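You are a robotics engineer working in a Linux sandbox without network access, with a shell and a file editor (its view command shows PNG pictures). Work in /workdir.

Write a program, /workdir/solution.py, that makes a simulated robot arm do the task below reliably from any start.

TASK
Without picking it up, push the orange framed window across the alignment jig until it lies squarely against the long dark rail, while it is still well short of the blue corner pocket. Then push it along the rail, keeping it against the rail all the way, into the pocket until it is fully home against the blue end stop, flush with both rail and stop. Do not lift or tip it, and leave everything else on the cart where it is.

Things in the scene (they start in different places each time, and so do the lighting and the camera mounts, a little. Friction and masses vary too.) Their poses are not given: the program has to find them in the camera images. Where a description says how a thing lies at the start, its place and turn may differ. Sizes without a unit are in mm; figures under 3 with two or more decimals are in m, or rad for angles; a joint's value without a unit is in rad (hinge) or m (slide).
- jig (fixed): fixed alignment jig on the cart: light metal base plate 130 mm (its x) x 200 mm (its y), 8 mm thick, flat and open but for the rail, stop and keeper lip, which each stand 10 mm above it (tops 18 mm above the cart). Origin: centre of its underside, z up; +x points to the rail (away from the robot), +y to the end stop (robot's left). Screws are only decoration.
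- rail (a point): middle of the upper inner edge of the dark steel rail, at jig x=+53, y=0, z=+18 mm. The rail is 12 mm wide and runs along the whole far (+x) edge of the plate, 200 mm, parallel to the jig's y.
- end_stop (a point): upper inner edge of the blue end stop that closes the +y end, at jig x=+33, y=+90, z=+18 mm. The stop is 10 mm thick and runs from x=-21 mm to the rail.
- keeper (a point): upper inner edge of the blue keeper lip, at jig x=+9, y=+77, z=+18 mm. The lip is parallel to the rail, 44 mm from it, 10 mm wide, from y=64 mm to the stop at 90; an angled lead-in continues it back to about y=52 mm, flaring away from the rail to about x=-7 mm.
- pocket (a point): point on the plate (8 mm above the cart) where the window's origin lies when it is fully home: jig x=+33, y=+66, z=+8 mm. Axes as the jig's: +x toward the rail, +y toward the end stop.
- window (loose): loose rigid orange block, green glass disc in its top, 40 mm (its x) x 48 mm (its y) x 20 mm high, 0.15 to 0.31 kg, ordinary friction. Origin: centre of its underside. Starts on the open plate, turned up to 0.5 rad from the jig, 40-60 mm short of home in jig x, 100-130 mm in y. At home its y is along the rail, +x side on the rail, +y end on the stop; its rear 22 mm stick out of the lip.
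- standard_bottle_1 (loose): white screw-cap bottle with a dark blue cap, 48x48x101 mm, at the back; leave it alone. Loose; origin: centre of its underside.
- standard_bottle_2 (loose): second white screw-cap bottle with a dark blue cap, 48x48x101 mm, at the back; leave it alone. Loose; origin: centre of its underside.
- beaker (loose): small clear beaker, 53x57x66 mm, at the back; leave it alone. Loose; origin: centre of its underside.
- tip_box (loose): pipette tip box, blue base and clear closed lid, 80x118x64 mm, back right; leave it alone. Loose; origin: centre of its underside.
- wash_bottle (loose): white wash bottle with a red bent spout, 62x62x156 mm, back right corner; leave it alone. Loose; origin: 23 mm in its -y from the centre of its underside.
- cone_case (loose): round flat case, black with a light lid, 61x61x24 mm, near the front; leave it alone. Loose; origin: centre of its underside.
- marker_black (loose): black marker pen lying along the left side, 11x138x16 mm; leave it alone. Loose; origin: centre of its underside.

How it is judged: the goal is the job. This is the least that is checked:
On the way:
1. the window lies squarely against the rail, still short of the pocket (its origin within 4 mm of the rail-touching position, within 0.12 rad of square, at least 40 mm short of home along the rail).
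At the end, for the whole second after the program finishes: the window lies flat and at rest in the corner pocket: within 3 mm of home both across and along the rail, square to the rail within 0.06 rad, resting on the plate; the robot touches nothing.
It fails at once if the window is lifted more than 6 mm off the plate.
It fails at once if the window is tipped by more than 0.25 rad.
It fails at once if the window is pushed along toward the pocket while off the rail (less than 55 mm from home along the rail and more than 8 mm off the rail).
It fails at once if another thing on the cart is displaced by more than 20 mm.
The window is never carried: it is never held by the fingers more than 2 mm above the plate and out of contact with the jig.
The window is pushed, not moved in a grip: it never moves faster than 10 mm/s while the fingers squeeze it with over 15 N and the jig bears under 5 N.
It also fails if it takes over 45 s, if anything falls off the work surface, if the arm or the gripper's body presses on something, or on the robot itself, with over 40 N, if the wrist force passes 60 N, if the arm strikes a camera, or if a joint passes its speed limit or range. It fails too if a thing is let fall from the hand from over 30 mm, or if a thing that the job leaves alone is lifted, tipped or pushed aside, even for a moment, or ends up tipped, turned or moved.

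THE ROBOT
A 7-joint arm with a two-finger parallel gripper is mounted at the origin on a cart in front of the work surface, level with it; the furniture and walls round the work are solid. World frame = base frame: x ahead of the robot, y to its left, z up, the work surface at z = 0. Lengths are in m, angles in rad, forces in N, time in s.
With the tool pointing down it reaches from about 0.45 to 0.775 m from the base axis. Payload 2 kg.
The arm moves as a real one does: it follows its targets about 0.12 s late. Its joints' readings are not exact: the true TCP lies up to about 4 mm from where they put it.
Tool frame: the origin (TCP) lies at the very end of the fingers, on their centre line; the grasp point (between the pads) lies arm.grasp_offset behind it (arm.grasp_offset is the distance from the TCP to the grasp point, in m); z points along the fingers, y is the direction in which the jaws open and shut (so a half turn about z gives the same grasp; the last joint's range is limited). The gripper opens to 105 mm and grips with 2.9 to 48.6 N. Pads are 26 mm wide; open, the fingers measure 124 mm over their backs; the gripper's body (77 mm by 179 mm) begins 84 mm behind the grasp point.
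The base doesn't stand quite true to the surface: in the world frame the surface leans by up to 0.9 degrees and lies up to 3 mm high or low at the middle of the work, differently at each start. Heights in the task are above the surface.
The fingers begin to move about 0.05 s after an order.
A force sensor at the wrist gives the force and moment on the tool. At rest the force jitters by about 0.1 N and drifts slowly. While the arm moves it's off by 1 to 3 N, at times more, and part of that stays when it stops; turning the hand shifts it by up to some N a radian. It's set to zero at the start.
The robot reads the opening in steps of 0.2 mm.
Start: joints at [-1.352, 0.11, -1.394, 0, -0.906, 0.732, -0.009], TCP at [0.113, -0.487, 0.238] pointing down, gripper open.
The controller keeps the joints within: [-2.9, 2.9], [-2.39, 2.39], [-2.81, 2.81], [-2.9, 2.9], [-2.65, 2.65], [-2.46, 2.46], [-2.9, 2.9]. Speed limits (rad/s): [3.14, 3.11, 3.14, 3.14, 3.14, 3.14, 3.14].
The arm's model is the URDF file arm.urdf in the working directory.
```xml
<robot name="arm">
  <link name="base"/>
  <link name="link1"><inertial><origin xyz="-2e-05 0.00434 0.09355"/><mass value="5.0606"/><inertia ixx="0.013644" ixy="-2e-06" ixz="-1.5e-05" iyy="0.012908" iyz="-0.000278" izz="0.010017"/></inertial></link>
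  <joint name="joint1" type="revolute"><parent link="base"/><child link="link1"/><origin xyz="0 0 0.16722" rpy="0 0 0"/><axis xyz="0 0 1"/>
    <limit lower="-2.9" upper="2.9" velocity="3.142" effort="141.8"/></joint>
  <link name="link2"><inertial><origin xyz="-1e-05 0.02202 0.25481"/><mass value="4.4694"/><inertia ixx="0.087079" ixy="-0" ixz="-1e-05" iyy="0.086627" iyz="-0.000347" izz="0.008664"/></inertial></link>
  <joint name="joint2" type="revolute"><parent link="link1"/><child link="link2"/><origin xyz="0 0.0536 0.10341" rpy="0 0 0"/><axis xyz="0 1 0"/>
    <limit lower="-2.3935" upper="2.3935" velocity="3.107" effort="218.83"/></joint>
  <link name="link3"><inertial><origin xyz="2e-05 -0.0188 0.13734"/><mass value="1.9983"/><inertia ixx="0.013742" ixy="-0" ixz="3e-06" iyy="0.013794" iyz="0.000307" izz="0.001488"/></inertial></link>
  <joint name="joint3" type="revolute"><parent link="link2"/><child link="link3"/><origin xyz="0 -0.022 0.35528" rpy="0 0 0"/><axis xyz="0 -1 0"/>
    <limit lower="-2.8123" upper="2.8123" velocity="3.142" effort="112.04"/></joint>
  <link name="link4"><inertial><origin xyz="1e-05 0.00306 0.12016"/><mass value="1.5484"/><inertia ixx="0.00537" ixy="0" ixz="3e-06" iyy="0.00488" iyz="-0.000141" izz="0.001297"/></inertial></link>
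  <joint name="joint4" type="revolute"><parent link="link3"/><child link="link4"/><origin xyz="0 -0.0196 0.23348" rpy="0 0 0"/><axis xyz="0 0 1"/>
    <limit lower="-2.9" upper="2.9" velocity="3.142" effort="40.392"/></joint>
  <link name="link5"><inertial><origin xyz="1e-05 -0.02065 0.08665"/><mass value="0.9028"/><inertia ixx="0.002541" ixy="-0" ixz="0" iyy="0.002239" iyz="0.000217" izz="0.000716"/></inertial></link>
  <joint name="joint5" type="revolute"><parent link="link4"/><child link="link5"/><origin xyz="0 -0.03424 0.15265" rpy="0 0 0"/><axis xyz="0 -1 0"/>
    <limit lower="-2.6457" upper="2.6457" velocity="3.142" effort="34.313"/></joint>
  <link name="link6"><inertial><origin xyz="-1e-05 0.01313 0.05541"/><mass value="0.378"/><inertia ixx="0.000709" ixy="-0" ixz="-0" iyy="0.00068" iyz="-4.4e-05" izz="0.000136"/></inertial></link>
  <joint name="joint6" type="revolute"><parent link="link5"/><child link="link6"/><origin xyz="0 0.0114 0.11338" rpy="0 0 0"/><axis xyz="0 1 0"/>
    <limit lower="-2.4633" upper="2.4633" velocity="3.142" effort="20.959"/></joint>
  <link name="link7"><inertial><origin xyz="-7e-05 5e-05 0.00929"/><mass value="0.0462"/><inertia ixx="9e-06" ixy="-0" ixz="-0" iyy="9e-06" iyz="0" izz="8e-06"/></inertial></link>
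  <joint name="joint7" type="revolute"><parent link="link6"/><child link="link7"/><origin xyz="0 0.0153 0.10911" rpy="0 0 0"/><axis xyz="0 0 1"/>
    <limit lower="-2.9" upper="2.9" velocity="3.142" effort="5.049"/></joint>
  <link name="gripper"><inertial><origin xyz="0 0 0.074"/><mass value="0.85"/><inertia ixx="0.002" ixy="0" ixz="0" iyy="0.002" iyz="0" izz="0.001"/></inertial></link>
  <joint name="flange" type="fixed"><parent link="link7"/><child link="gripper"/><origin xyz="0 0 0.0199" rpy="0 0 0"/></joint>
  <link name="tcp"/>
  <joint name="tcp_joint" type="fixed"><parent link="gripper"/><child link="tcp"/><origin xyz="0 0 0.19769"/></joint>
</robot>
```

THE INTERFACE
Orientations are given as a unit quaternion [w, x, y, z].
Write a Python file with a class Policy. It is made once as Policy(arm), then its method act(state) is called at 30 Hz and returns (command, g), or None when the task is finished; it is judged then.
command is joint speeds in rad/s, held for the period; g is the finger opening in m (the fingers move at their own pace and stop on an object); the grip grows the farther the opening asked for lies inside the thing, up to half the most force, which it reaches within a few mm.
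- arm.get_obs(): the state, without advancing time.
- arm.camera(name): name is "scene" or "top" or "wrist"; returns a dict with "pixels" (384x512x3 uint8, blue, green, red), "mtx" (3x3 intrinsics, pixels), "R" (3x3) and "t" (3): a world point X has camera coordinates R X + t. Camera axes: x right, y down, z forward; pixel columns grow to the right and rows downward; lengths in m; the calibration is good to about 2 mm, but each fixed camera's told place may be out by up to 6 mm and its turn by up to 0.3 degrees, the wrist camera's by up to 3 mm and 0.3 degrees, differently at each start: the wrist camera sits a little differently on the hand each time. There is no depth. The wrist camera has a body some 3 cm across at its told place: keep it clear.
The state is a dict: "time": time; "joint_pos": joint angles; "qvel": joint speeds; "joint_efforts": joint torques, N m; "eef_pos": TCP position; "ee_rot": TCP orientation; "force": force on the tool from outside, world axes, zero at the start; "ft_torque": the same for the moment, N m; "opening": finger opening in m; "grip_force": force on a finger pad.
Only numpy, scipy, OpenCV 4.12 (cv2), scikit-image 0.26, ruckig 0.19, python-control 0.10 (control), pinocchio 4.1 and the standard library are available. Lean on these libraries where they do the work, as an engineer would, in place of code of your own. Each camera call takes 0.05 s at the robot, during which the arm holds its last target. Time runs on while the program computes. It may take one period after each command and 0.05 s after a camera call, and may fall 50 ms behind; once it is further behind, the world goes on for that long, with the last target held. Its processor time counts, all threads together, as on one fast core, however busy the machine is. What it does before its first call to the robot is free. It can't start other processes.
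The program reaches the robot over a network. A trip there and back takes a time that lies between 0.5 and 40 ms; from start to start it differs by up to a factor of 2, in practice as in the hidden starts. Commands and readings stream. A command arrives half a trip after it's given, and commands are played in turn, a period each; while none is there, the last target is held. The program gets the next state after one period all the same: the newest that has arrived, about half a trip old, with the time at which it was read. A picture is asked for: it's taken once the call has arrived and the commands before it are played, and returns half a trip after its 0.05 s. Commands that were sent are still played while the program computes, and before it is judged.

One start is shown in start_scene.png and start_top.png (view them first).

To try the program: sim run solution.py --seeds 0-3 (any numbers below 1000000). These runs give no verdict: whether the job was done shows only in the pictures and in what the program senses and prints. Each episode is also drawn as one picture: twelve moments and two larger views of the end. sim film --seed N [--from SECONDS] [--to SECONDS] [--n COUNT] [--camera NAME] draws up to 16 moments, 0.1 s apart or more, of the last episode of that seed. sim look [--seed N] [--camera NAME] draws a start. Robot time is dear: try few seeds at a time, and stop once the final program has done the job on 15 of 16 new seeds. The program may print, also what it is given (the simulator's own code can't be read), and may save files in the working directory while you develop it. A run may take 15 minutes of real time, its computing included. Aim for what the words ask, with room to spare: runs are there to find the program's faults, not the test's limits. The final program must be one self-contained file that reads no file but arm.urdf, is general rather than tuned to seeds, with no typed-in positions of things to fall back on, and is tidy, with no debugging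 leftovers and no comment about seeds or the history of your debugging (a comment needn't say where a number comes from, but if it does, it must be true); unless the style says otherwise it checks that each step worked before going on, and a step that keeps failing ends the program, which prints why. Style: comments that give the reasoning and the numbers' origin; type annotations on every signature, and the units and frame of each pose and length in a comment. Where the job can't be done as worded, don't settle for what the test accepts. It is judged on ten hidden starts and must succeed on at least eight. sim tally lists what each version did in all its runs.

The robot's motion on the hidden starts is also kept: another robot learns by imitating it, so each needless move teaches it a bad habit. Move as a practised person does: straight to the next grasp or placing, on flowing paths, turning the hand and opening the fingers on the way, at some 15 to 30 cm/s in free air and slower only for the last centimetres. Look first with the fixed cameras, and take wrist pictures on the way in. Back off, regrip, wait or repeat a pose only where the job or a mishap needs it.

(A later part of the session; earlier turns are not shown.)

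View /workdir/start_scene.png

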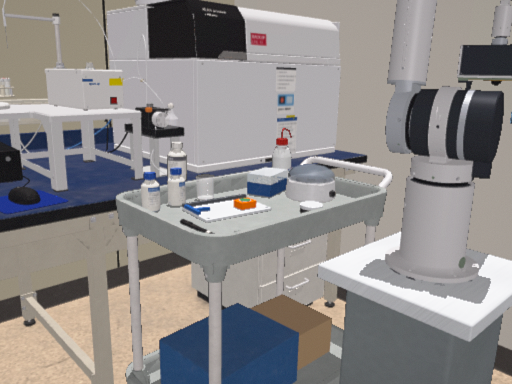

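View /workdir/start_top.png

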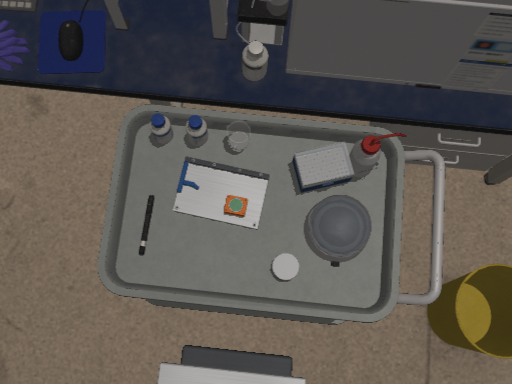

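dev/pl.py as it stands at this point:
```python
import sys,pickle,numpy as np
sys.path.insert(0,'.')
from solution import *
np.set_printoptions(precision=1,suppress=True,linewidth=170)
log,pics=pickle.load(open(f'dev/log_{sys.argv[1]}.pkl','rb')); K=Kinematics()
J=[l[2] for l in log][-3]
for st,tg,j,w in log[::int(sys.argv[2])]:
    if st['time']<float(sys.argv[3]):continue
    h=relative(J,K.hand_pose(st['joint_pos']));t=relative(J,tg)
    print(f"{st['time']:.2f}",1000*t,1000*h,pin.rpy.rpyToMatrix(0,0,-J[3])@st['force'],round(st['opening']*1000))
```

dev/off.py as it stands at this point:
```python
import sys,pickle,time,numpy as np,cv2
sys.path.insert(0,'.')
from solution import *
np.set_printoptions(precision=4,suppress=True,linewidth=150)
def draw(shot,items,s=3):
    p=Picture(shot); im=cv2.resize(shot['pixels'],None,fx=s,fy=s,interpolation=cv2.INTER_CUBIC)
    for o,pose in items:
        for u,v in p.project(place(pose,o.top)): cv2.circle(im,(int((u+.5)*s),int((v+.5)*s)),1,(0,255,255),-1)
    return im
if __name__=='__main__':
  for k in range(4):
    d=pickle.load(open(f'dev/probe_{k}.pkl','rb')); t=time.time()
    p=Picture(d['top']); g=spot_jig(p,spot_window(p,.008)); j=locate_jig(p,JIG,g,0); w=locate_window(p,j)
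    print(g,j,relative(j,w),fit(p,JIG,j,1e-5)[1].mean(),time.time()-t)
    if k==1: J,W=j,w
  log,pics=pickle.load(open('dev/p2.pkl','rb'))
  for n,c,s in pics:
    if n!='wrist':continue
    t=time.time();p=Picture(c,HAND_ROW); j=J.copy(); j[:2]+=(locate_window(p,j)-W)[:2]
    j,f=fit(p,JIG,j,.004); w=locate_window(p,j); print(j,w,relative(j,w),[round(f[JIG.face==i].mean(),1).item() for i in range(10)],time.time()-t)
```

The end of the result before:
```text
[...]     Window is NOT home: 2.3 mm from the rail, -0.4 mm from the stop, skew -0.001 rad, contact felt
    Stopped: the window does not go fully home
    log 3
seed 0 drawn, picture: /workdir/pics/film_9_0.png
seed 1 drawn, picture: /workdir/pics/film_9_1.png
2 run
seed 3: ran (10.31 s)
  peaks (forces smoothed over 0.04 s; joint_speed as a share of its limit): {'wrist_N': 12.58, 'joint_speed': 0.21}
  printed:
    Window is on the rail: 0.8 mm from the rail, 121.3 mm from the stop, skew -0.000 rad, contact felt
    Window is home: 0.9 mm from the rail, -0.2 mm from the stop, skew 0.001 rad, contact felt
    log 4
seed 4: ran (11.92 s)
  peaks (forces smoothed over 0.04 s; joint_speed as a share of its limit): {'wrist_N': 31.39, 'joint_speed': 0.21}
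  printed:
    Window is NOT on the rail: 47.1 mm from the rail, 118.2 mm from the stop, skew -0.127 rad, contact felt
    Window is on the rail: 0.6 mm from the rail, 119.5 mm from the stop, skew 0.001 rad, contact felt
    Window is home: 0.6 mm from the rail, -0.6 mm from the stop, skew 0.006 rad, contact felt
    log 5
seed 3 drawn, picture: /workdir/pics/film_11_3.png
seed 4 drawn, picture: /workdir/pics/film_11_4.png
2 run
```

```bash
cd /workdir; python dev/pl.py 5 1 2.7 | head -75; echo; python dev/pl.py 3 2 4.4 | head -75; cat > dev/s2.py <<'E'
import sys; sys.path.insert(0,'dev')
from off import *
ims=[]
for a in sys.argv[1:]:
    k,m=map(int,a.split(':'))
    log,pics=pickle.load(open(f'dev/log_{k}.pkl','rb')); n,c,s=pics[m]
    i=[k for k,l in enumerate(log) if l[0]['time']==s['time']][-1]; j,w=log[i][2:]; print(a,j,w)
    ims.append(draw(c,[(JIG,j),(WINDOW,w)],2)[:600])
while len(ims)%2: ims.append(ims[0]*0)
cv2.imwrite('dev/w.png',np.vstack([np.hstack(ims[i:i+2]) for i in range(0,len(ims),2)]))
E
python dev/s2.py 3:1 3:3 5:1 5:2 5:3 5:4
```

View /workdir/dev/w.png

```text
2.72 [-62.7 -46.4 132.4 -74.5] [-61.6 -48.8 159.4 -78. ] [0.4 0.4 0.3] 20
2.81 [-62.7 -46.4 127.2 -75.3] [-63.5 -46.9 143.1 -74.4] [ 0.1 -0.2 -1.2] 20
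2.84 [-62.6 -46.4 121.9 -76.5] [-64.2 -46.9 139.3 -74.4] [ 0.4  0.6 -0.4] 20
2.88 [-62.4 -46.5 116.6 -78.1] [-63.8 -46.8 136.1 -74.7] [-0.  -0.1 -0.3] 20
2.91 [-62.3 -46.5 111.3 -80.2] [-62.7 -46.6 132.7 -75.3] [0.7 0.5 1.5] 20
2.94 [-62.1 -46.5 106.  -82.6] [-61.8 -46.3 128.6 -76.1] [0.7 1.9 1. ] 20
2.98 [-61.9 -46.6 100.8 -85.4] [-61.3 -46.2 123.9 -77.2] [ 0.5  1.5 -0.1] 20
3.01 [-61.6 -46.7  95.5 -88.5] [-61.2 -46.2 118.7 -78.7] [ 0.7  0.8 -0.1] 20
3.04 [-61.4 -46.7  90.2 -92. ] [-61.3 -46.2 113.3 -80.6] [ 1.1 -0.4 -1.1] 20
3.08 [-61.1 -46.8  84.9 -95.8] [-61.5 -46.2 107.7 -82.8] [ 0.5 -0.  -0.5] 20
3.11 [-60.8 -46.8  79.7 -99.8] [-61.5 -46.3 102.2 -85.3] [-0.1  0.  -0.2] 20
3.14 [ -60.5  -46.9   74.4 -103.9] [-61.4 -46.2  96.7 -88.1] [0.2 1.  0.8] 20
3.17 [ -60.2  -47.    69.1 -107.8] [-61.2 -46.2  91.3 -91.2] [ 1.  -0.1  1.1] 20
3.21 [ -59.9  -47.    63.9 -111.4] [-61.  -46.1  85.9 -94.6] [1.9 0.8 0.5] 20
3.24 [ -59.6  -47.1   58.8 -114.7] [-60.7 -46.1  80.6 -98.1] [ 1.   0.4 -0.8] 20
3.27 [ -59.4  -47.2   53.7 -117.7] [ -60.4  -46.    75.4 -101.6] [2.  0.1 0.2] 20
3.31 [ -59.2  -47.2   48.8 -120.3] [ -60.1  -45.9   70.1 -105. ] [ 1.7 -0.5  1. ] 20
3.34 [ -59.   -47.2   44.  -122.3] [ -59.8  -45.8   64.9 -108.2] [ 1.7 -0.4  0.2] 20
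3.38 [ -58.9  -47.3   39.5 -123.9] [ -59.6  -45.8   59.8 -111.2] [1.6 1.  0.5] 20
3.41 [ -58.9  -47.3   35.1 -124.8] [ -59.4  -45.7   54.7 -113.9] [ 1.5 -0.1  0.3] 20
3.44 [ -58.8  -47.3   31.1 -125. ] [ -59.2  -45.7   49.8 -116.2] [2.4 0.1 0.2] 20
3.48 [ -58.7  -47.3   27.4 -125. ] [ -59.1  -45.7   45.  -118. ] [ 1.2 -0.2 -0.6] 20
3.51 [ -58.3  -47.3   24.  -125. ] [ -59.1  -45.7   40.4 -119.4] [ 0.2 -0.1  0.9] 20
3.54 [ -57.6  -47.4   20.9 -125. ] [ -59.1  -45.7   36.1 -120.3] [ 0.9  0.1 -0.1] 20
3.58 [ -56.7  -47.6   18.5 -125. ] [ -59.   -45.7   32.  -120.8] [1.2 0.6 0.5] 20
3.61 [ -55.5  -47.7   17.  -125. ] [ -58.9  -45.8   28.2 -121.3] [ 0.5  1.6 -0.1] 20
3.64 [ -54.1  -47.9   16.2 -125. ] [ -58.5  -46.1   24.8 -122. ] [ 0.1  1.  -1.6] 20
3.67 [ -52.4  -48.1   16.  -125. ] [ -57.9  -46.4   21.9 -122.9] [-0.2 -0.2 -1. ] 20
3.71 [ -50.2  -48.4   16.  -123.6] [ -57.2  -46.7   19.4 -124. ] [0.8 0.3 0.5] 20
3.74 [ -47.6  -48.7   16.  -120. ] [ -56.9  -47.2   17.1 -125.2] [ 1.2 -0.1 -0.1] 20
3.77 [ -45.   -49.1   16.  -114.8] [ -56.9  -47.9   15.2 -124.9] [ 0.   0.1 -0.3] 20
3.81 [ -56.8  -48.2   14.5 -124.9] [ -56.8  -48.2   14.5 -124.9] [-13.7   9.9  29.2] 20
3.84 [ -57.2  -48.2   14.5 -124.9] [ -56.6  -48.3   14.6 -123.3] [-14.2   5.9  17.2] 20
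3.92 [ -58.1  -48.2   14.6 -124.9] [ -56.6  -48.3   14.6 -123.8] [-9.9  9.3 22.7] 20
3.96 [ -59.7  -48.2   14.9 -124.9] [ -56.6  -48.3   14.6 -125.2] [-7.9  9.4 22.2] 20
3.99 [ -61.6  -48.2   15.8 -124.9] [ -56.6  -48.3   14.6 -126.3] [-5.7  9.4 18.8] 20
4.03 [ -63.   -48.2   17.3 -124.9] [ -56.6  -48.3   14.6 -127.2] [-3.5  9.5 15.5] 20
4.06 [ -64.   -48.2   19.3 -124.9] [ -56.6  -48.4   14.7 -128. ] [-1.1  8.8  9.7] 20
4.09 [ -64.7  -48.2   22.1 -124.9] [ -56.8  -48.6   14.8 -128.6] [3.4 1.2 1.2] 20
4.12 [ -64.8  -48.2   24.7 -124.9] [ -58.1  -48.9   15.  -129.4] [ 0.7  0.1 -1.2] 20
4.16 [ -65.2  -48.2   27.3 -124.9] [ -59.3  -49.2   15.7 -130.2] [ 0.7 -0.8 -0.8] 20
4.19 [ -66.2  -48.2   30.4 -124.9] [ -60.3  -49.5   17.2 -130.8] [ 0.6 -1.1 -0.9] 20
4.22 [ -67.7  -48.2   34.  -124.9] [ -61.2  -49.7   19.5 -131.2] [ 1.2 -0.1 -0.7] 20
4.26 [ -69.7  -48.2   38.1 -124.9] [ -62.2  -49.8   22.2 -131.3] [ 1.  -0.3 -1.3] 20
4.29 [ -72.2  -48.2   42.6 -124.9] [ -63.5  -49.7   25.1 -131.1] [ 0.9 -0.3 -2. ] 20
4.33 [ -74.8  -48.2   47.2 -124.9] [ -64.9  -49.6   28.5 -130.7] [ 0.9 -0.5 -1.6] 20
4.36 [ -77.5  -48.2   51.7 -124.9] [ -66.4  -49.3   32.5 -130.2] [ 0.7  0.2 -1.4] 20
4.39 [ -80.3  -48.2   56.2 -124.9] [ -67.9  -48.9   37.  -129.6] [ 0.7 -0.4 -0.7] 20
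4.42 [ -83.2  -48.2   60.6 -124.9] [ -69.7  -48.6   41.8 -129.1] [ 1.5 -0.6  0.1] 20
4.46 [ -85.8  -48.2   64.7 -124.9] [ -71.8  -48.3   46.5 -128.8] [ 0.9 -0.5 -0.7] 20
4.49 [ -88.2  -48.2   68.3 -124.9] [ -74.3  -48.2   51.3 -128.5] [ 0.4 -0.1 -0.8] 20
4.53 [ -90.2  -48.2   71.2 -124.9] [ -76.9  -48.1   55.9 -128.3] [ 0.9  0.5 -0.3] 20
4.56 [ -91.9  -48.2   73.7 -124.9] [ -79.6  -48.    60.4 -128.2] [ 0.1  1.2 -1. ] 20
4.59 [ -93.1  -48.2   75.6 -124.9] [ -82.1  -47.9   64.5 -128. ] [ 0.6  0.5 -0.2] 20
4.62 [ -94.1  -48.2   76.9 -124.9] [ -84.3  -47.9   68.3 -127.9] [0.9 0.2 0.2] 20
4.66 [ -94.4  -48.2   77.5 -124.9] [ -86.3  -47.8   71.6 -127.7] [ 1.6  0.6 -0. ] 20
4.69 [ -94.8  -48.2   78.  -124.9] [ -88.1  -47.7   74.2 -127.5] [ 1.1 -0.3  0.6] 20
4.72 [ -94.8  -48.2   77.6 -124.9] [ -89.7  -47.7   76.2 -127.2] [ 1.  -0.1  0.2] 20
4.81 [ -94.8  -48.2   76.7 -124.9] [ -92.1  -47.9   78.6 -126.3] [ 0.8 -0.6  0.7] 20
4.84 [ -94.6  -48.2   75.  -125. ] [ -92.6  -48.    78.8 -126. ] [0.9 0.1 0.8] 20
4.88 [ -94.1  -48.2   72.7 -125. ] [ -93.   -48.1   78.6 -125.8] [1.  0.4 0.3] 20
4.91 [ -93.1  -48.1   69.9 -125. ] [ -93.4  -48.1   78.3 -125.7] [1. 0. 0.] 20
4.94 [ -91.3  -48.1   66.8 -125.1] [ -93.9  -48.2   77.8 -125.6] [0.6 0.  0.3] 20
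4.97 [ -88.7  -48.    63.8 -125.2] [ -94.7  -48.5   76.9 -125.6] [ 0.5 -0.1  0.5] 20
5.01 [ -85.3  -47.8   60.9 -125.3] [ -95.3  -48.6   75.2 -125.6] [-0.6 -0.2  0.4] 20
5.04 [ -81.   -47.6   58.2 -125.5] [ -94.3  -48.4   72.8 -125.6] [0.2 0.2 0.3] 20
5.08 [ -76.2  -47.4   55.9 -125.7] [ -92.6  -47.9   69.6 -125.6] [0.1 1.2 0.7] 20
5.11 [ -71.5  -47.3   53.5 -125.8] [ -91.2  -47.6   65.5 -124.4] [ 0.6  0.3 -0.6] 20
5.14 [ -67.4  -47.1   50.8 -126. ] [ -90.   -47.3   61.3 -122.9] [-0.1  1.  -0.5] 20
5.17 [ -64.2  -47.    47.8 -126.1] [ -87.8  -46.9   57.6 -121.6] [-0.3  0.2 -0.5] 20
5.21 [ -61.8  -46.9   44.7 -126.2] [ -84.3  -46.4   54.4 -120.8] [ 0.6 -0.1 -1.2] 20
5.24 [ -59.9  -46.8   41.4 -126.3] [ -80.1  -45.9   51.6 -120.5] [ 1.7  0.5 -1. ] 20
5.28 [ -58.7  -46.7   37.8 -126.3] [ -75.8  -45.5   48.8 -120.6] [1.2 0.1 0.3] 20
5.31 [ -58.1  -46.7   33.8 -126.4] [ -72.   -45.2   45.9 -120.7] [0.9 0.3 0.5] 20
5.34 [ -58.   -46.7   29.8 -126.4] [ -69.1  -45.    42.8 -120.9] [ 0.5 -0.5  0.1] 20

4.44 [ -3.8 -53.4  16.    0.4] [ -6.8 -54.9  15.2   0.8] [ 0.1  1.  -0.1] 20
4.51 [ -2.6 -53.4  16.    0.4] [ -5.3 -54.5  15.5  -0.6] [ 0.1  1.3 -0.2] 20
4.58 [ -1.4 -53.4  16.    0.4] [ -4.  -54.2  15.9  -0.7] [ 0.4  1.1 -0. ] 20
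4.64 [ -0.2 -53.4  16.    0.4] [ -2.6 -54.   16.2  -0.5] [ 0.4  1.  -0.2] 20
4.71 [  1.  -53.4  16.    0.4] [ -1.2 -53.8  16.4  -0.2] [ 0.2  0.6 -0.4] 20
4.78 [  2.1 -53.4  16.    0.4] [  0.1 -53.7  16.5   0. ] [ 0.1  1.1 -0.2] 20
4.84 [  3.3 -53.4  16.    0.4] [  0.7 -53.5  16.4  -0. ] [-2.1  0.7  1.9] 20
4.91 [  0.8 -53.5  16.4  -0.3] [  0.8 -53.5  16.4  -0.3] [-5.9 -0.6  5.5] 20
5.03 [ -0.5 -53.9  16.3  -0.2] [  0.8 -53.4  16.3  -0.5] [-7.2 -0.5  6.1] 20
5.09 [ -3.4 -56.5  16.2   0.1] [  0.8 -53.4  16.3  -0.5] [-7.2 -0.5  6.3] 20
5.16 [ -5.9 -62.5  16.1   0.3] [  0.7 -53.4  16.4   0.4] [-1.   0.4  0.5] 20
5.22 [ -7.1 -71.6  16.    0.4] [  0.3 -54.6  16.4   6.1] [1.2 2.7 0.1] 20
5.29 [ -7.  -82.   16.    0.4] [ -1.8 -59.8  16.6   8.4] [-0.2  1.6 -0.2] 19
5.36 [ -5.5 -90.2  16.    0.4] [ -3.7 -68.7  16.7   7.5] [0.1 0.5 0.3] 12
5.42 [ -2.7 -95.2  16.    0.4] [ -5.5 -78.8  16.7   4.5] [-0.1  0.8 -0.9] 3
5.49 [  1.1 -97.4  16.    0.4] [ -5.7 -87.7  16.6   1.3] [ 0.1  0.9 -0. ] 1
5.56 [  6.6 -97.5  16.    0.4] [ -3.1 -93.9  16.8  -1. ] [1.3 0.4 0.4] 0
5.62 [ 14.7 -97.5  16.    0.4] [  1.2 -96.9  16.9  -1.9] [-0.2  1.3  0.1] 0
5.69 [ 23.1 -97.5  16.    0.4] [  6.8 -98.3  16.9  -1.8] [-0.2  1.4 -0.6] 0
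5.76 [ 28.8 -96.6  16.    0.4] [ 14.1 -99.9  16.8  -2.8] [-0.   1.7 -0.3] 0
5.83 [ 31.4 -94.3  16.    0.4] [  22.2 -100.6   16.6   -4.4] [ 0.4  1.3 -0.2] 0
5.89 [ 31.8 -90.5  16.    0.4] [ 28.3 -99.6  16.4  -4.6] [ 0.8  1.  -0.6] 0
5.96 [ 31.9 -85.2  16.    0.4] [ 31.3 -96.8  16.1  -3.9] [ 0.3  0.9 -0.5] 0
6.03 [ 32.  -80.   16.    0.4] [ 32.2 -92.4  16.1  -3.1] [0.7 0.8 0.3] 0
6.09 [ 32.  -74.7  16.    0.4] [ 33.2 -87.1  16.1  -1.7] [-0.2 -2.7  0.4] 0
6.16 [ 32.1 -69.4  16.    0.4] [ 34.3 -81.4  16.2  -0.7] [ 1.3  1.1 -0.6] 0
6.22 [ 32.2 -64.1  16.    0.4] [ 34.5 -75.7  16.4   0.1] [0.7 1.7 0.1] 0
6.29 [ 32.3 -58.8  16.    0.4] [ 34.1 -70.   16.5   0.6] [ 0.9  0.5 -0.5] 0
6.36 [ 32.4 -53.5  16.    0.4] [ 33.7 -64.5  16.6   0.8] [ 0.3  1.2 -0.7] 0
6.42 [ 32.5 -48.2  16.    0.4] [ 33.4 -59.1  16.7   0.8] [0.9 1.3 0. ] 0
6.49 [ 32.6 -42.9  16.    0.4] [ 33.8 -53.8  16.7   0.8] [ 0.7  0.4 -0.9] 0
6.56 [ 32.7 -37.6  16.    0.4] [ 34.1 -48.6  16.8   0.7] [ 0.4  1.4 -0.1] 0
6.62 [ 32.7 -32.3  16.    0.4] [ 34.1 -43.3  16.8   0.6] [ 0.9  0.6 -0.1] 0
6.69 [ 32.8 -27.   16.    0.4] [ 33.9 -38.   16.8   0.5] [-0.4 -0.   1.1] 0
6.76 [ 32.9 -21.8  16.    0.4] [ 33.9 -32.7  16.8   0.5] [0.7 0.4 0.9] 0
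6.83 [ 33.  -16.5  16.    0.4] [ 33.8 -27.4  16.7   0.4] [ 0.3  0.9 -0.4] 0
6.89 [ 33.1 -11.2  16.    0.4] [ 33.8 -22.1  16.7   0.4] [0.6 0.1 0.1] 0
6.96 [33.2 -5.9 16.   0.4] [ 33.8 -16.7  16.6   0.4] [-0.4  1.5  0.7] 0
7.03 [33.3 -0.6 16.   0.4] [ 33.8 -11.4  16.6   0.4] [0.3 0.6 0.6] 0
7.09 [33.3  4.7 16.   0.4] [33.8 -6.1 16.6  0.4] [0.4 0.9 0.4] 0
7.16 [33.4 10.  16.   0.4] [33.9 -0.8 16.6  0.4] [0.3 1.9 0.6] 0
7.22 [33.5 15.3 16.   0.4] [33.9  4.5 16.6  0.4] [ 0.1  0.2 -0.3] 0
7.29 [33.6 20.6 16.   0.4] [33.9  9.8 16.6  0.4] [ 0.3 -0.4  0.2] 0
7.36 [33.6 25.2 16.   0.4] [33.8 15.1 16.6  0.4] [-0.6  0.8  1. ] 0
7.42 [33.6 27.5 16.   0.4] [33.7 20.3 16.6  0.6] [0.5 0.8 0.5] 0
7.49 [33.6 28.7 16.   0.4] [33.5 24.7 16.6  1.4] [0.6 0.8 0.9] 0
7.56 [33.7 29.9 16.   0.4] [33.4 27.5 16.6  1.8] [0.2 0.9 0.3] 0
7.62 [33.7 31.1 16.   0.4] [33.3 28.9 16.6  1.3] [0.2 0.8 0.4] 0
7.69 [33.7 32.3 16.   0.4] [33.3 29.9 16.6  0.6] [0.4 0.3 0.6] 0
7.76 [33.2 30.6 16.6  0.1] [33.2 30.6 16.6  0.1] [ 0.  -5.9  1.7] 0
7.83 [33.2 29.3 16.6  0.1] [33.2 30.6 16.6  0.3] [ 0.  -4.4  1.7] 0
7.89 [33.2 25.9 17.8  0.1] [33.2 30.6 16.6  0.3] [ 0.  -4.4  1.6] 0
7.96 [33.2 23.4 21.2  0.1] [33.2 30.5 16.6  3.1] [1.3 0.1 0.9] 0
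8.03 [33.2 22.6 26.5  0.1] [32.5 28.9 16.6  6. ] [ 0.5  2.2 -0.1] 0
8.09 [31.9 22.6 31.9  0.1] [31.2 26.3 18.7  5.5] [ 0.1  1.5 -0.7] 0
8.16 [28.5 22.6 39.3  0.1] [31.2 24.4 23.7  3.9] [ 1.2  0.7 -0.5] 0
8.22 [23.4 22.6 48.2  0.1] [31.1 23.5 30.5  2.8] [ 0.8  1.6 -0.7] 0
8.29 [17.8 22.6 57.   0.1] [29.1 23.  39.   2.2] [-0.4  2.   0.3] 0
8.36 [12.2 22.6 65.2  0.1] [27.3 22.8 49.7  1.9] [ 0.2  1.5 -0.1] 0
8.43 [ 7.8 22.6 71.5  0.1] [23.7 22.7 59.9  1.9] [1.2 1.3 0.7] 0
8.49 [ 4.9 22.6 75.7  0.1] [18.6 22.6 68.5  1.8] [ 0.9  1.6 -0.5] 0
8.56 [ 3.6 22.6 77.5  0.1] [14.  22.4 75.1  1.8] [0.2 1.8 0.2] 0
8.62 [ 3.7 22.6 77.6  0.1] [10.2 22.3 79.   1.8] [0.6 1.9 0.3] 0
8.74 [ 5.5 22.4 76.1  0.1] [ 6.2 22.2 80.1  1.8] [ 0.3  1.  -0.1] 0
8.81 [ 9.6 22.2 72.8  0.1] [ 5.8 22.2 79.9  1.8] [0.9 1.4 0.2] 0
8.88 [15.4 21.9 67.4  0.2] [ 5.1 22.1 78.1  1.8] [0.6 1.  1.1] 0
8.94 [22.1 21.5 59.9  0.3] [ 5.5 21.9 73.3  1.2] [-1.1  1.6 -0.6] 0
9.01 [27.5 21.1 51.7  0.4] [10.6 21.4 67.5  0.3] [-0.3  1.3 -0.7] 0
9.07 [30.9 20.9 43.1  0.4] [16.9 20.9 60.3  0.1] [0.3 1.1 0.1] 0
9.14 [31.8 20.9 34.8  0.4] [22.4 20.6 51.9 -0. ] [0.7 1.7 0.6] 0
9.21 [31.8 21.2 27.5  0.4] [25.9 20.3 43.1  0.1] [0.7 1.1 0.5] 0
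9.28 [31.8 22.1 21.2  0.4] [29.7 20.7 36.1 -0.2] [ 0.5  1.7 -0.1] 0
9.34 [31.8 23.9 17.   0.4] [33.2 20.9 30.4 -0.3] [0.5 0.9 0.2] 0
9.41 [31.8 26.3 16.   0.4] [33.8 20.9 24.4 -0.7] [ 0.6  1.8 -0.9] 0
9.47 [31.8 28.1 16.   0.4] [32.7 21.2 19.6 -4. ] [ 0.2  1.  -0.7] 0
3:1 [ 0.4373  0.092  -0.0033  0.2168] [0.4353 0.0341 0.0047 0.4245]
3:3 [ 0.4384  0.0915 -0.0033  0.2166] [0.454  0.1629 0.0047 0.2162]
5:1 [ 0.5253  0.0331 -0.0047 -0.2453] [ 0.4987 -0.0148  0.0033 -0.3703]
5:2 [ 0.5253  0.0331 -0.0047 -0.2453] [ 0.4989 -0.0142  0.0033 -0.372 ]
5:3 [ 0.5253  0.0331 -0.0047 -0.2453] [ 0.4995 -0.0145  0.0033 -0.3716]
5:4 [ 0.5253  0.0331 -0.0047 -0.2453] [ 0.5437 -0.0266  0.0033 -0.2438]
Traceback (most recent call last):
  File "/workdir/dev/pl.py", line 10, in <module>
    print(f"{st['time']:.2f}",1000*t,1000*h,pin.rpy.rpyToMatrix(0,0,-J[3])@st['force'],round(st['opening']*1000))
    ~~~~~^^^^^^^^^^^^^^^^^^^^^^^^^^^^^^^^^^^^^^^^^^^^^^^^^^^^^^^^^^^^^^^^^^^^^^^^^^^^^^^^^^^^^^^^^^^^^^^^^^^^^^^^
BrokenPipeError: [Errno 32] Broken pipe
Exception ignored on flushing sys.stdout:
BrokenPipeError: [Errno 32] Broken pipe
```

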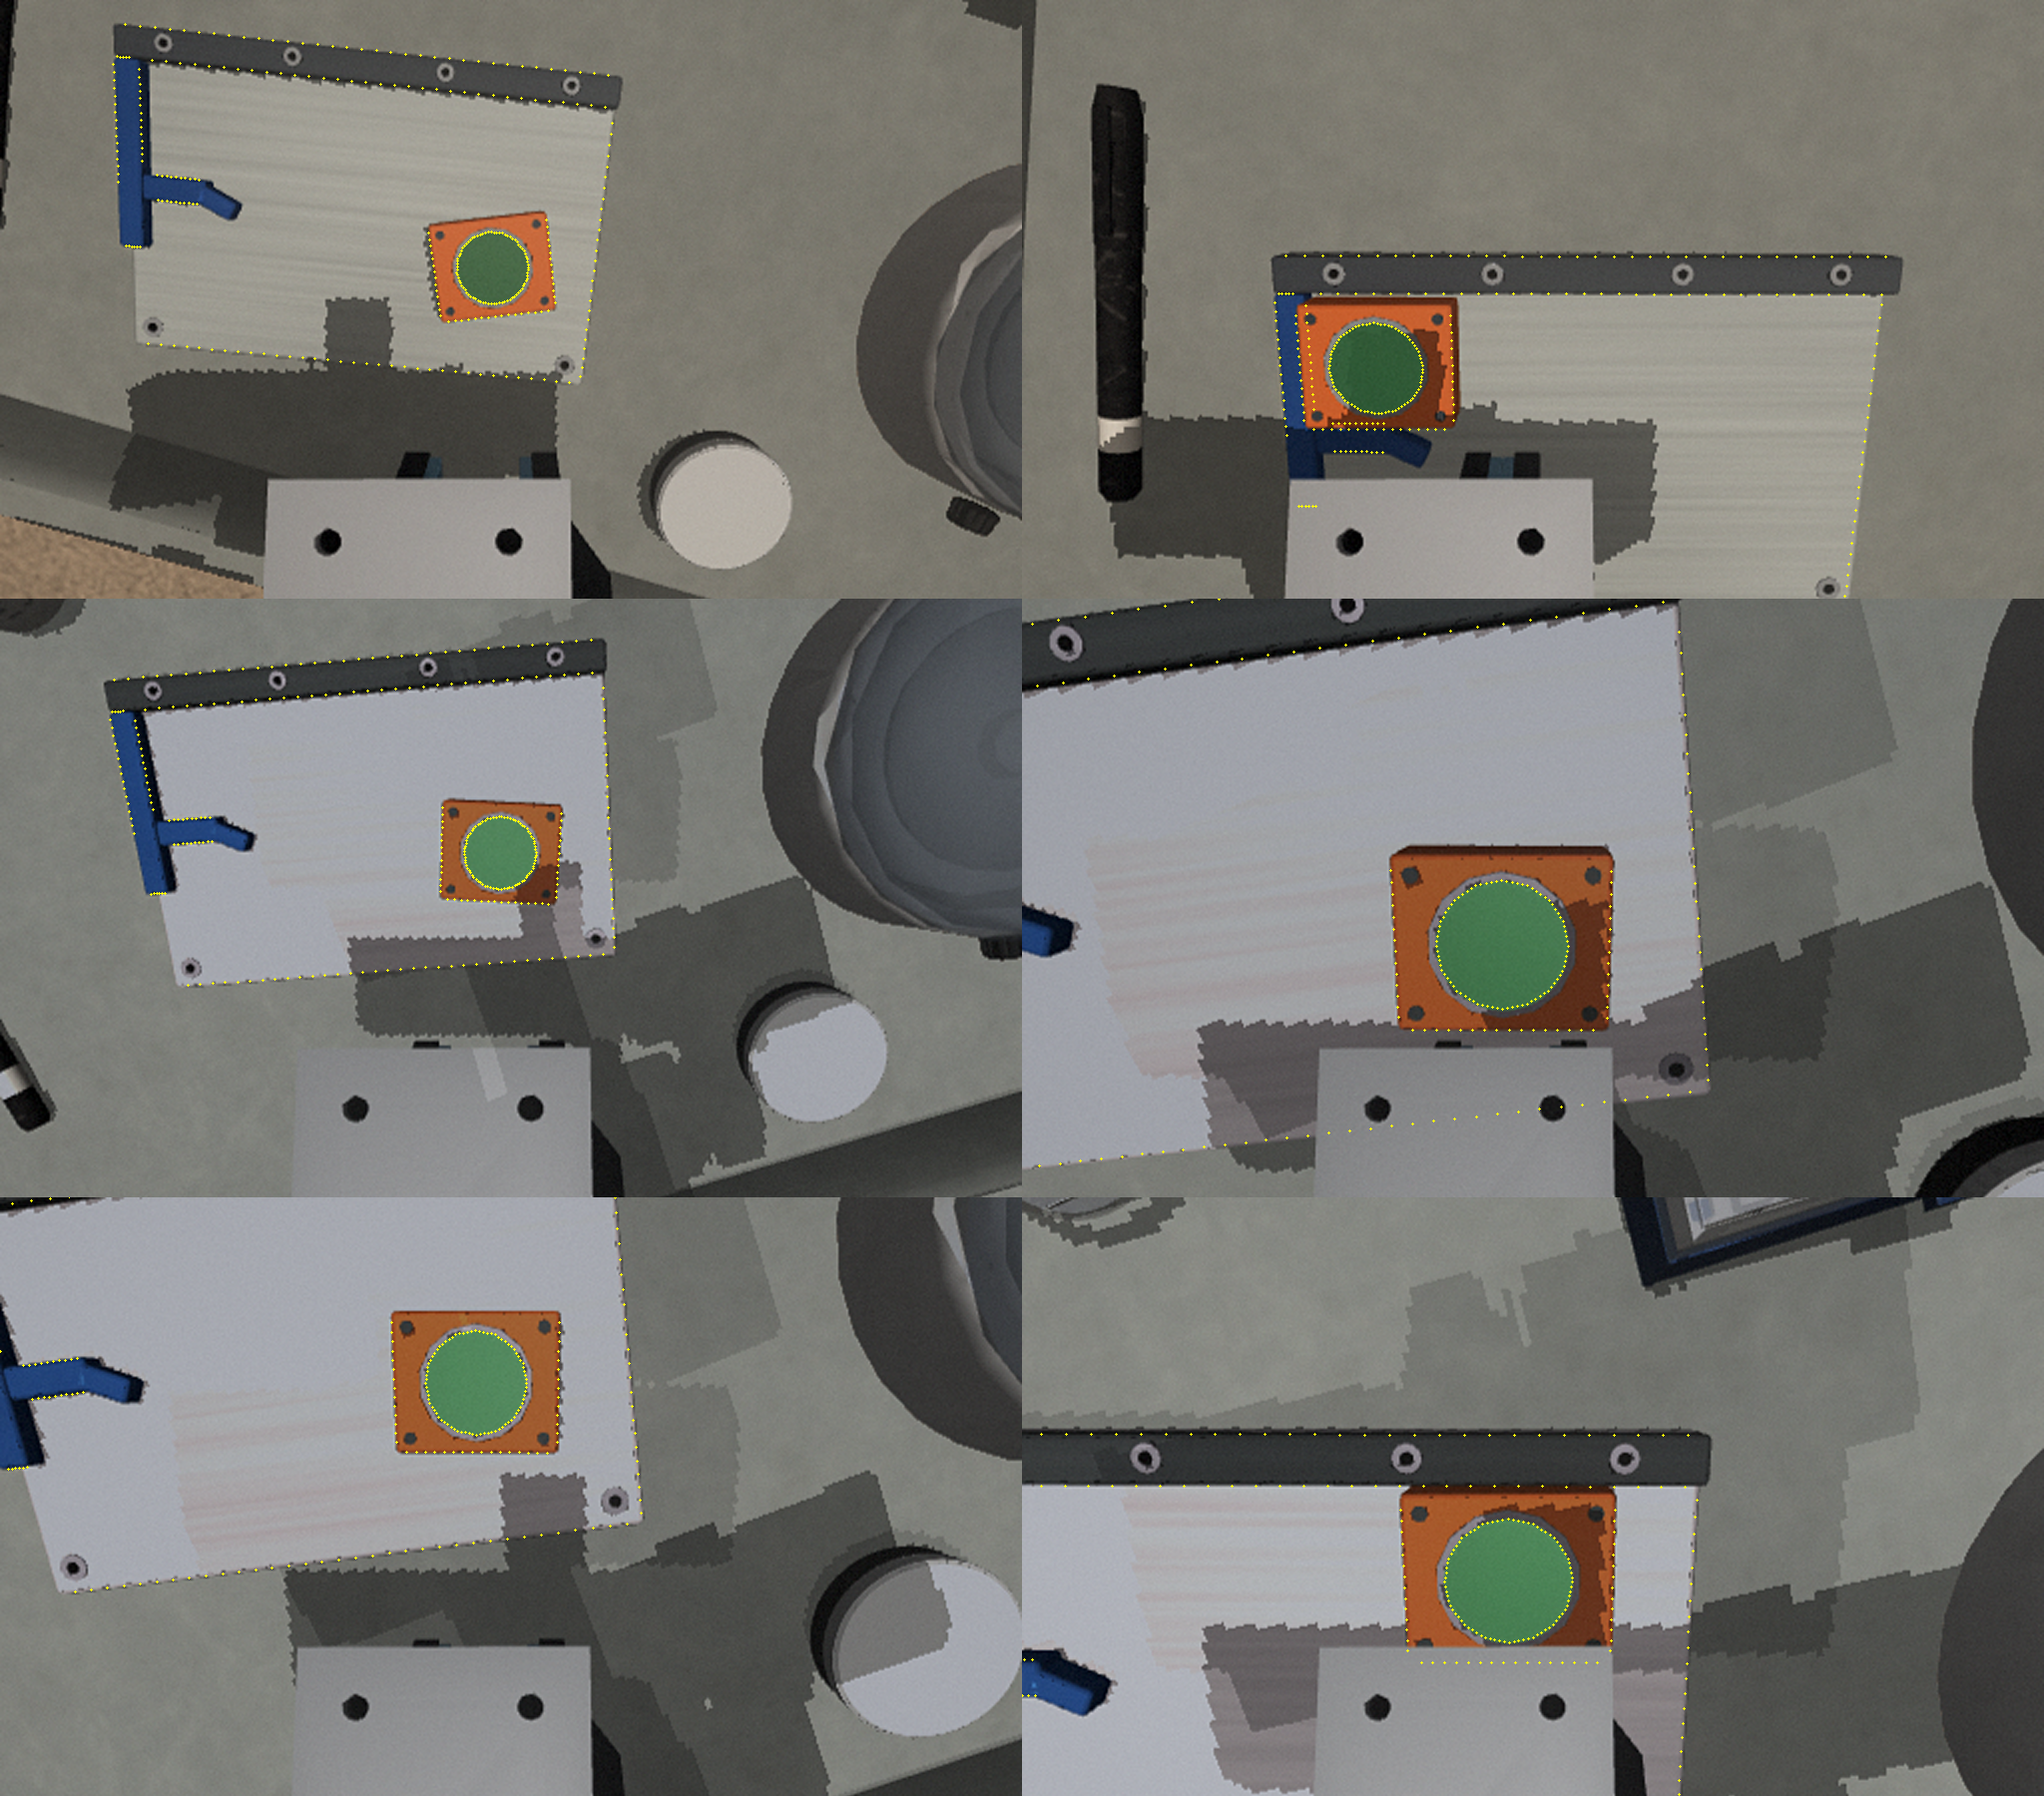

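```bash
cd /workdir; cat > dev/an.py <<'E'
import sys; sys.path.insert(0,'dev')
from off import *
def screws(c,j):
    p=Picture(c); g=c['pixels'].astype(float).mean(2); out=[]
    for x,y,z in [(59,80,18),(59,30,18),(59,-30,18),(59,-80,18),(-56,-91,8),(-56,91,8)]:
        u,v=p.project(place(j,np.array([[x,y,z]])/1000))[0]
        if not(12<u<500 and 12<v<222): out.append([np.nan]*2);continue
        b=cv2.GaussianBlur(g,(0,0),1.2)-cv2.GaussianBlur(g,(0,0),3)
        U,V=int(round(u)),int(round(v)); w=b[V-5:V+6,U-9:U+10]; iv,iu=np.unravel_index(w.argmin(),w.shape);V+=iv-5;U+=iu-9
        f=lambda a,b,c:.5*(a-c)/(a-2*b+c)
        out.append([U+f(*b[V,U-1:U+2]),V+f(*b[V-1:V+2,U])])
    o=np.array(out); W=np.r_[p.on_plane(o[:4],j[2]+.018),p.on_plane(o[4:],j[2]+.008)]
    return np.array([relative(j,np.r_[w,0])[:2]*1000 for w in W])
np.set_printoptions(precision=1)
log,pics=pickle.load(open('dev/p2.pkl','rb'))
j=np.array([0.438,0.0922,-0.0031,0.2171])
for n,c,s in pics:
    if n=='wrist': print(round(s['eef_pos'][2],3),screws(c,j).ravel())
for k in range(1,6):
    log,pics=pickle.load(open(f'dev/log_{k}.pkl','rb'));print('log',k)
    j=None
    for n,c,s in pics:
        if n!='wrist':continue
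        if j is None: j=[l for l in log if l[0]['time']==s['time']][-1][2];print(j*1000)
        print(round(s['eef_pos'][2],3),screws(c,j).ravel())
ims=[pickle.load(open(f'dev/probe_{k}.pkl','rb'))['wrist']['pixels'][200:330] for k in range(4)]
cv2.imwrite('dev/w.png',cv2.resize(np.vstack(ims)[:,50:450],None,fx=4,fy=4,interpolation=cv2.INTER_NEAREST))
E
python dev/an.py
```

View /workdir/dev/w.png

```text
0.18 [ 52.8  73.5  59.8  30.   52.5 -33.   59.7 -80.8 -57.3 -91.9 -56.7  92.2]
0.157 [ 60.   80.4  59.9  30.   59.8 -30.5  59.8 -80.8 -57.2 -92.  -57.2  92.6]
0.101 [ 60.2  80.8  60.1  30.3  60.2 -30.3  60.2 -80.6 -57.2 -92.    nan   nan]
0.082 [ 60.3  80.9  60.3  30.4  60.3 -30.2  60.3 -80.6 -57.2 -92.    nan   nan]
0.04 [  nan   nan  60.6  30.8  60.5 -30.    nan   nan -57.2 -92.    nan   nan]
log 1
[443.4  89.5  -5.1  71.6]
0.155 [ 59.5  80.6  59.5  30.1  59.3 -30.6  59.2 -81.  -57.4 -91.9 -57.3  92.2]
0.011 [  nan   nan  59.1  32.   59.  -29.4  59.  -80.5   nan   nan   nan   nan]
0.064 [ 58.6  80.6  58.6  29.6  58.5 -31.6  58.5 -82.6   nan   nan   nan   nan]
log 2
[ 511.4  102.5    0.7 -285. ]
0.155 [ 59.7  80.5  59.6  30.1  59.7 -30.5  59.5 -80.7 -57.2 -91.9 -57.2  92.1]
0.017 [  nan   nan  59.4  30.5  59.5 -30.2  59.6 -80.6   nan   nan   nan   nan]
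0.078 [ 59.6  80.2  59.6  29.6  59.7 -30.9  59.8 -81.3   nan   nan   nan   nan]
log 3
[437.3  92.   -3.3 216.8]
0.155 [ 59.8  80.4  59.8  30.   59.8 -30.5  59.8 -80.9 -57.2 -92.2 -57.4  92.6]
0.013 [  nan   nan  60.   31.   60.1 -30.1  60.2 -80.9   nan   nan   nan   nan]
0.076 [ 60.2  79.7  60.2  29.2  60.3 -31.6  60.3 -82.2   nan   nan   nan   nan]
0.075 [ 60.2  79.7  60.3  29.1  60.3 -31.6  60.3 -82.2   nan   nan   nan   nan]
0.075 [ 60.2  79.7  60.2  29.1  60.2 -31.6  60.2 -82.2   nan   nan   nan   nan]
log 4
[512.2  85.8  -5.2  54. ]
0.155 [ 59.9  80.7  59.7  30.1  59.8 -30.6  59.7 -81.2 -56.9 -92.  -56.7  91.7]
0.011 [  nan   nan  59.3  31.2  59.2 -30.2  59.2 -81.    nan   nan   nan   nan]
0.074 [ 59.4  79.9  59.3  29.2  59.4 -31.9  59.3 -82.7   nan   nan   nan   nan]
log 5
[ 525.3   33.1   -4.7 -245.3]
0.155 [ 59.8  80.5  59.8  30.4  59.9 -30.1  60.1 -80.8 -57.5 -92.  -57.1  92.3]
0.01 [ nan  nan 61.1 31.8  nan  nan  nan  nan  nan  nan  nan  nan]
0.071 [  nan   nan   nan   nan   nan   nan   nan   nan -56.8 -91.8 -56.7  93.4]
0.012 [  nan   nan  59.8  31.5  59.7 -29.6  59.6 -80.6   nan   nan   nan   nan]
0.073 [ 59.9  80.1  59.9  29.6  59.9 -31.3  59.8 -82.3   nan   nan   nan   nan]
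```

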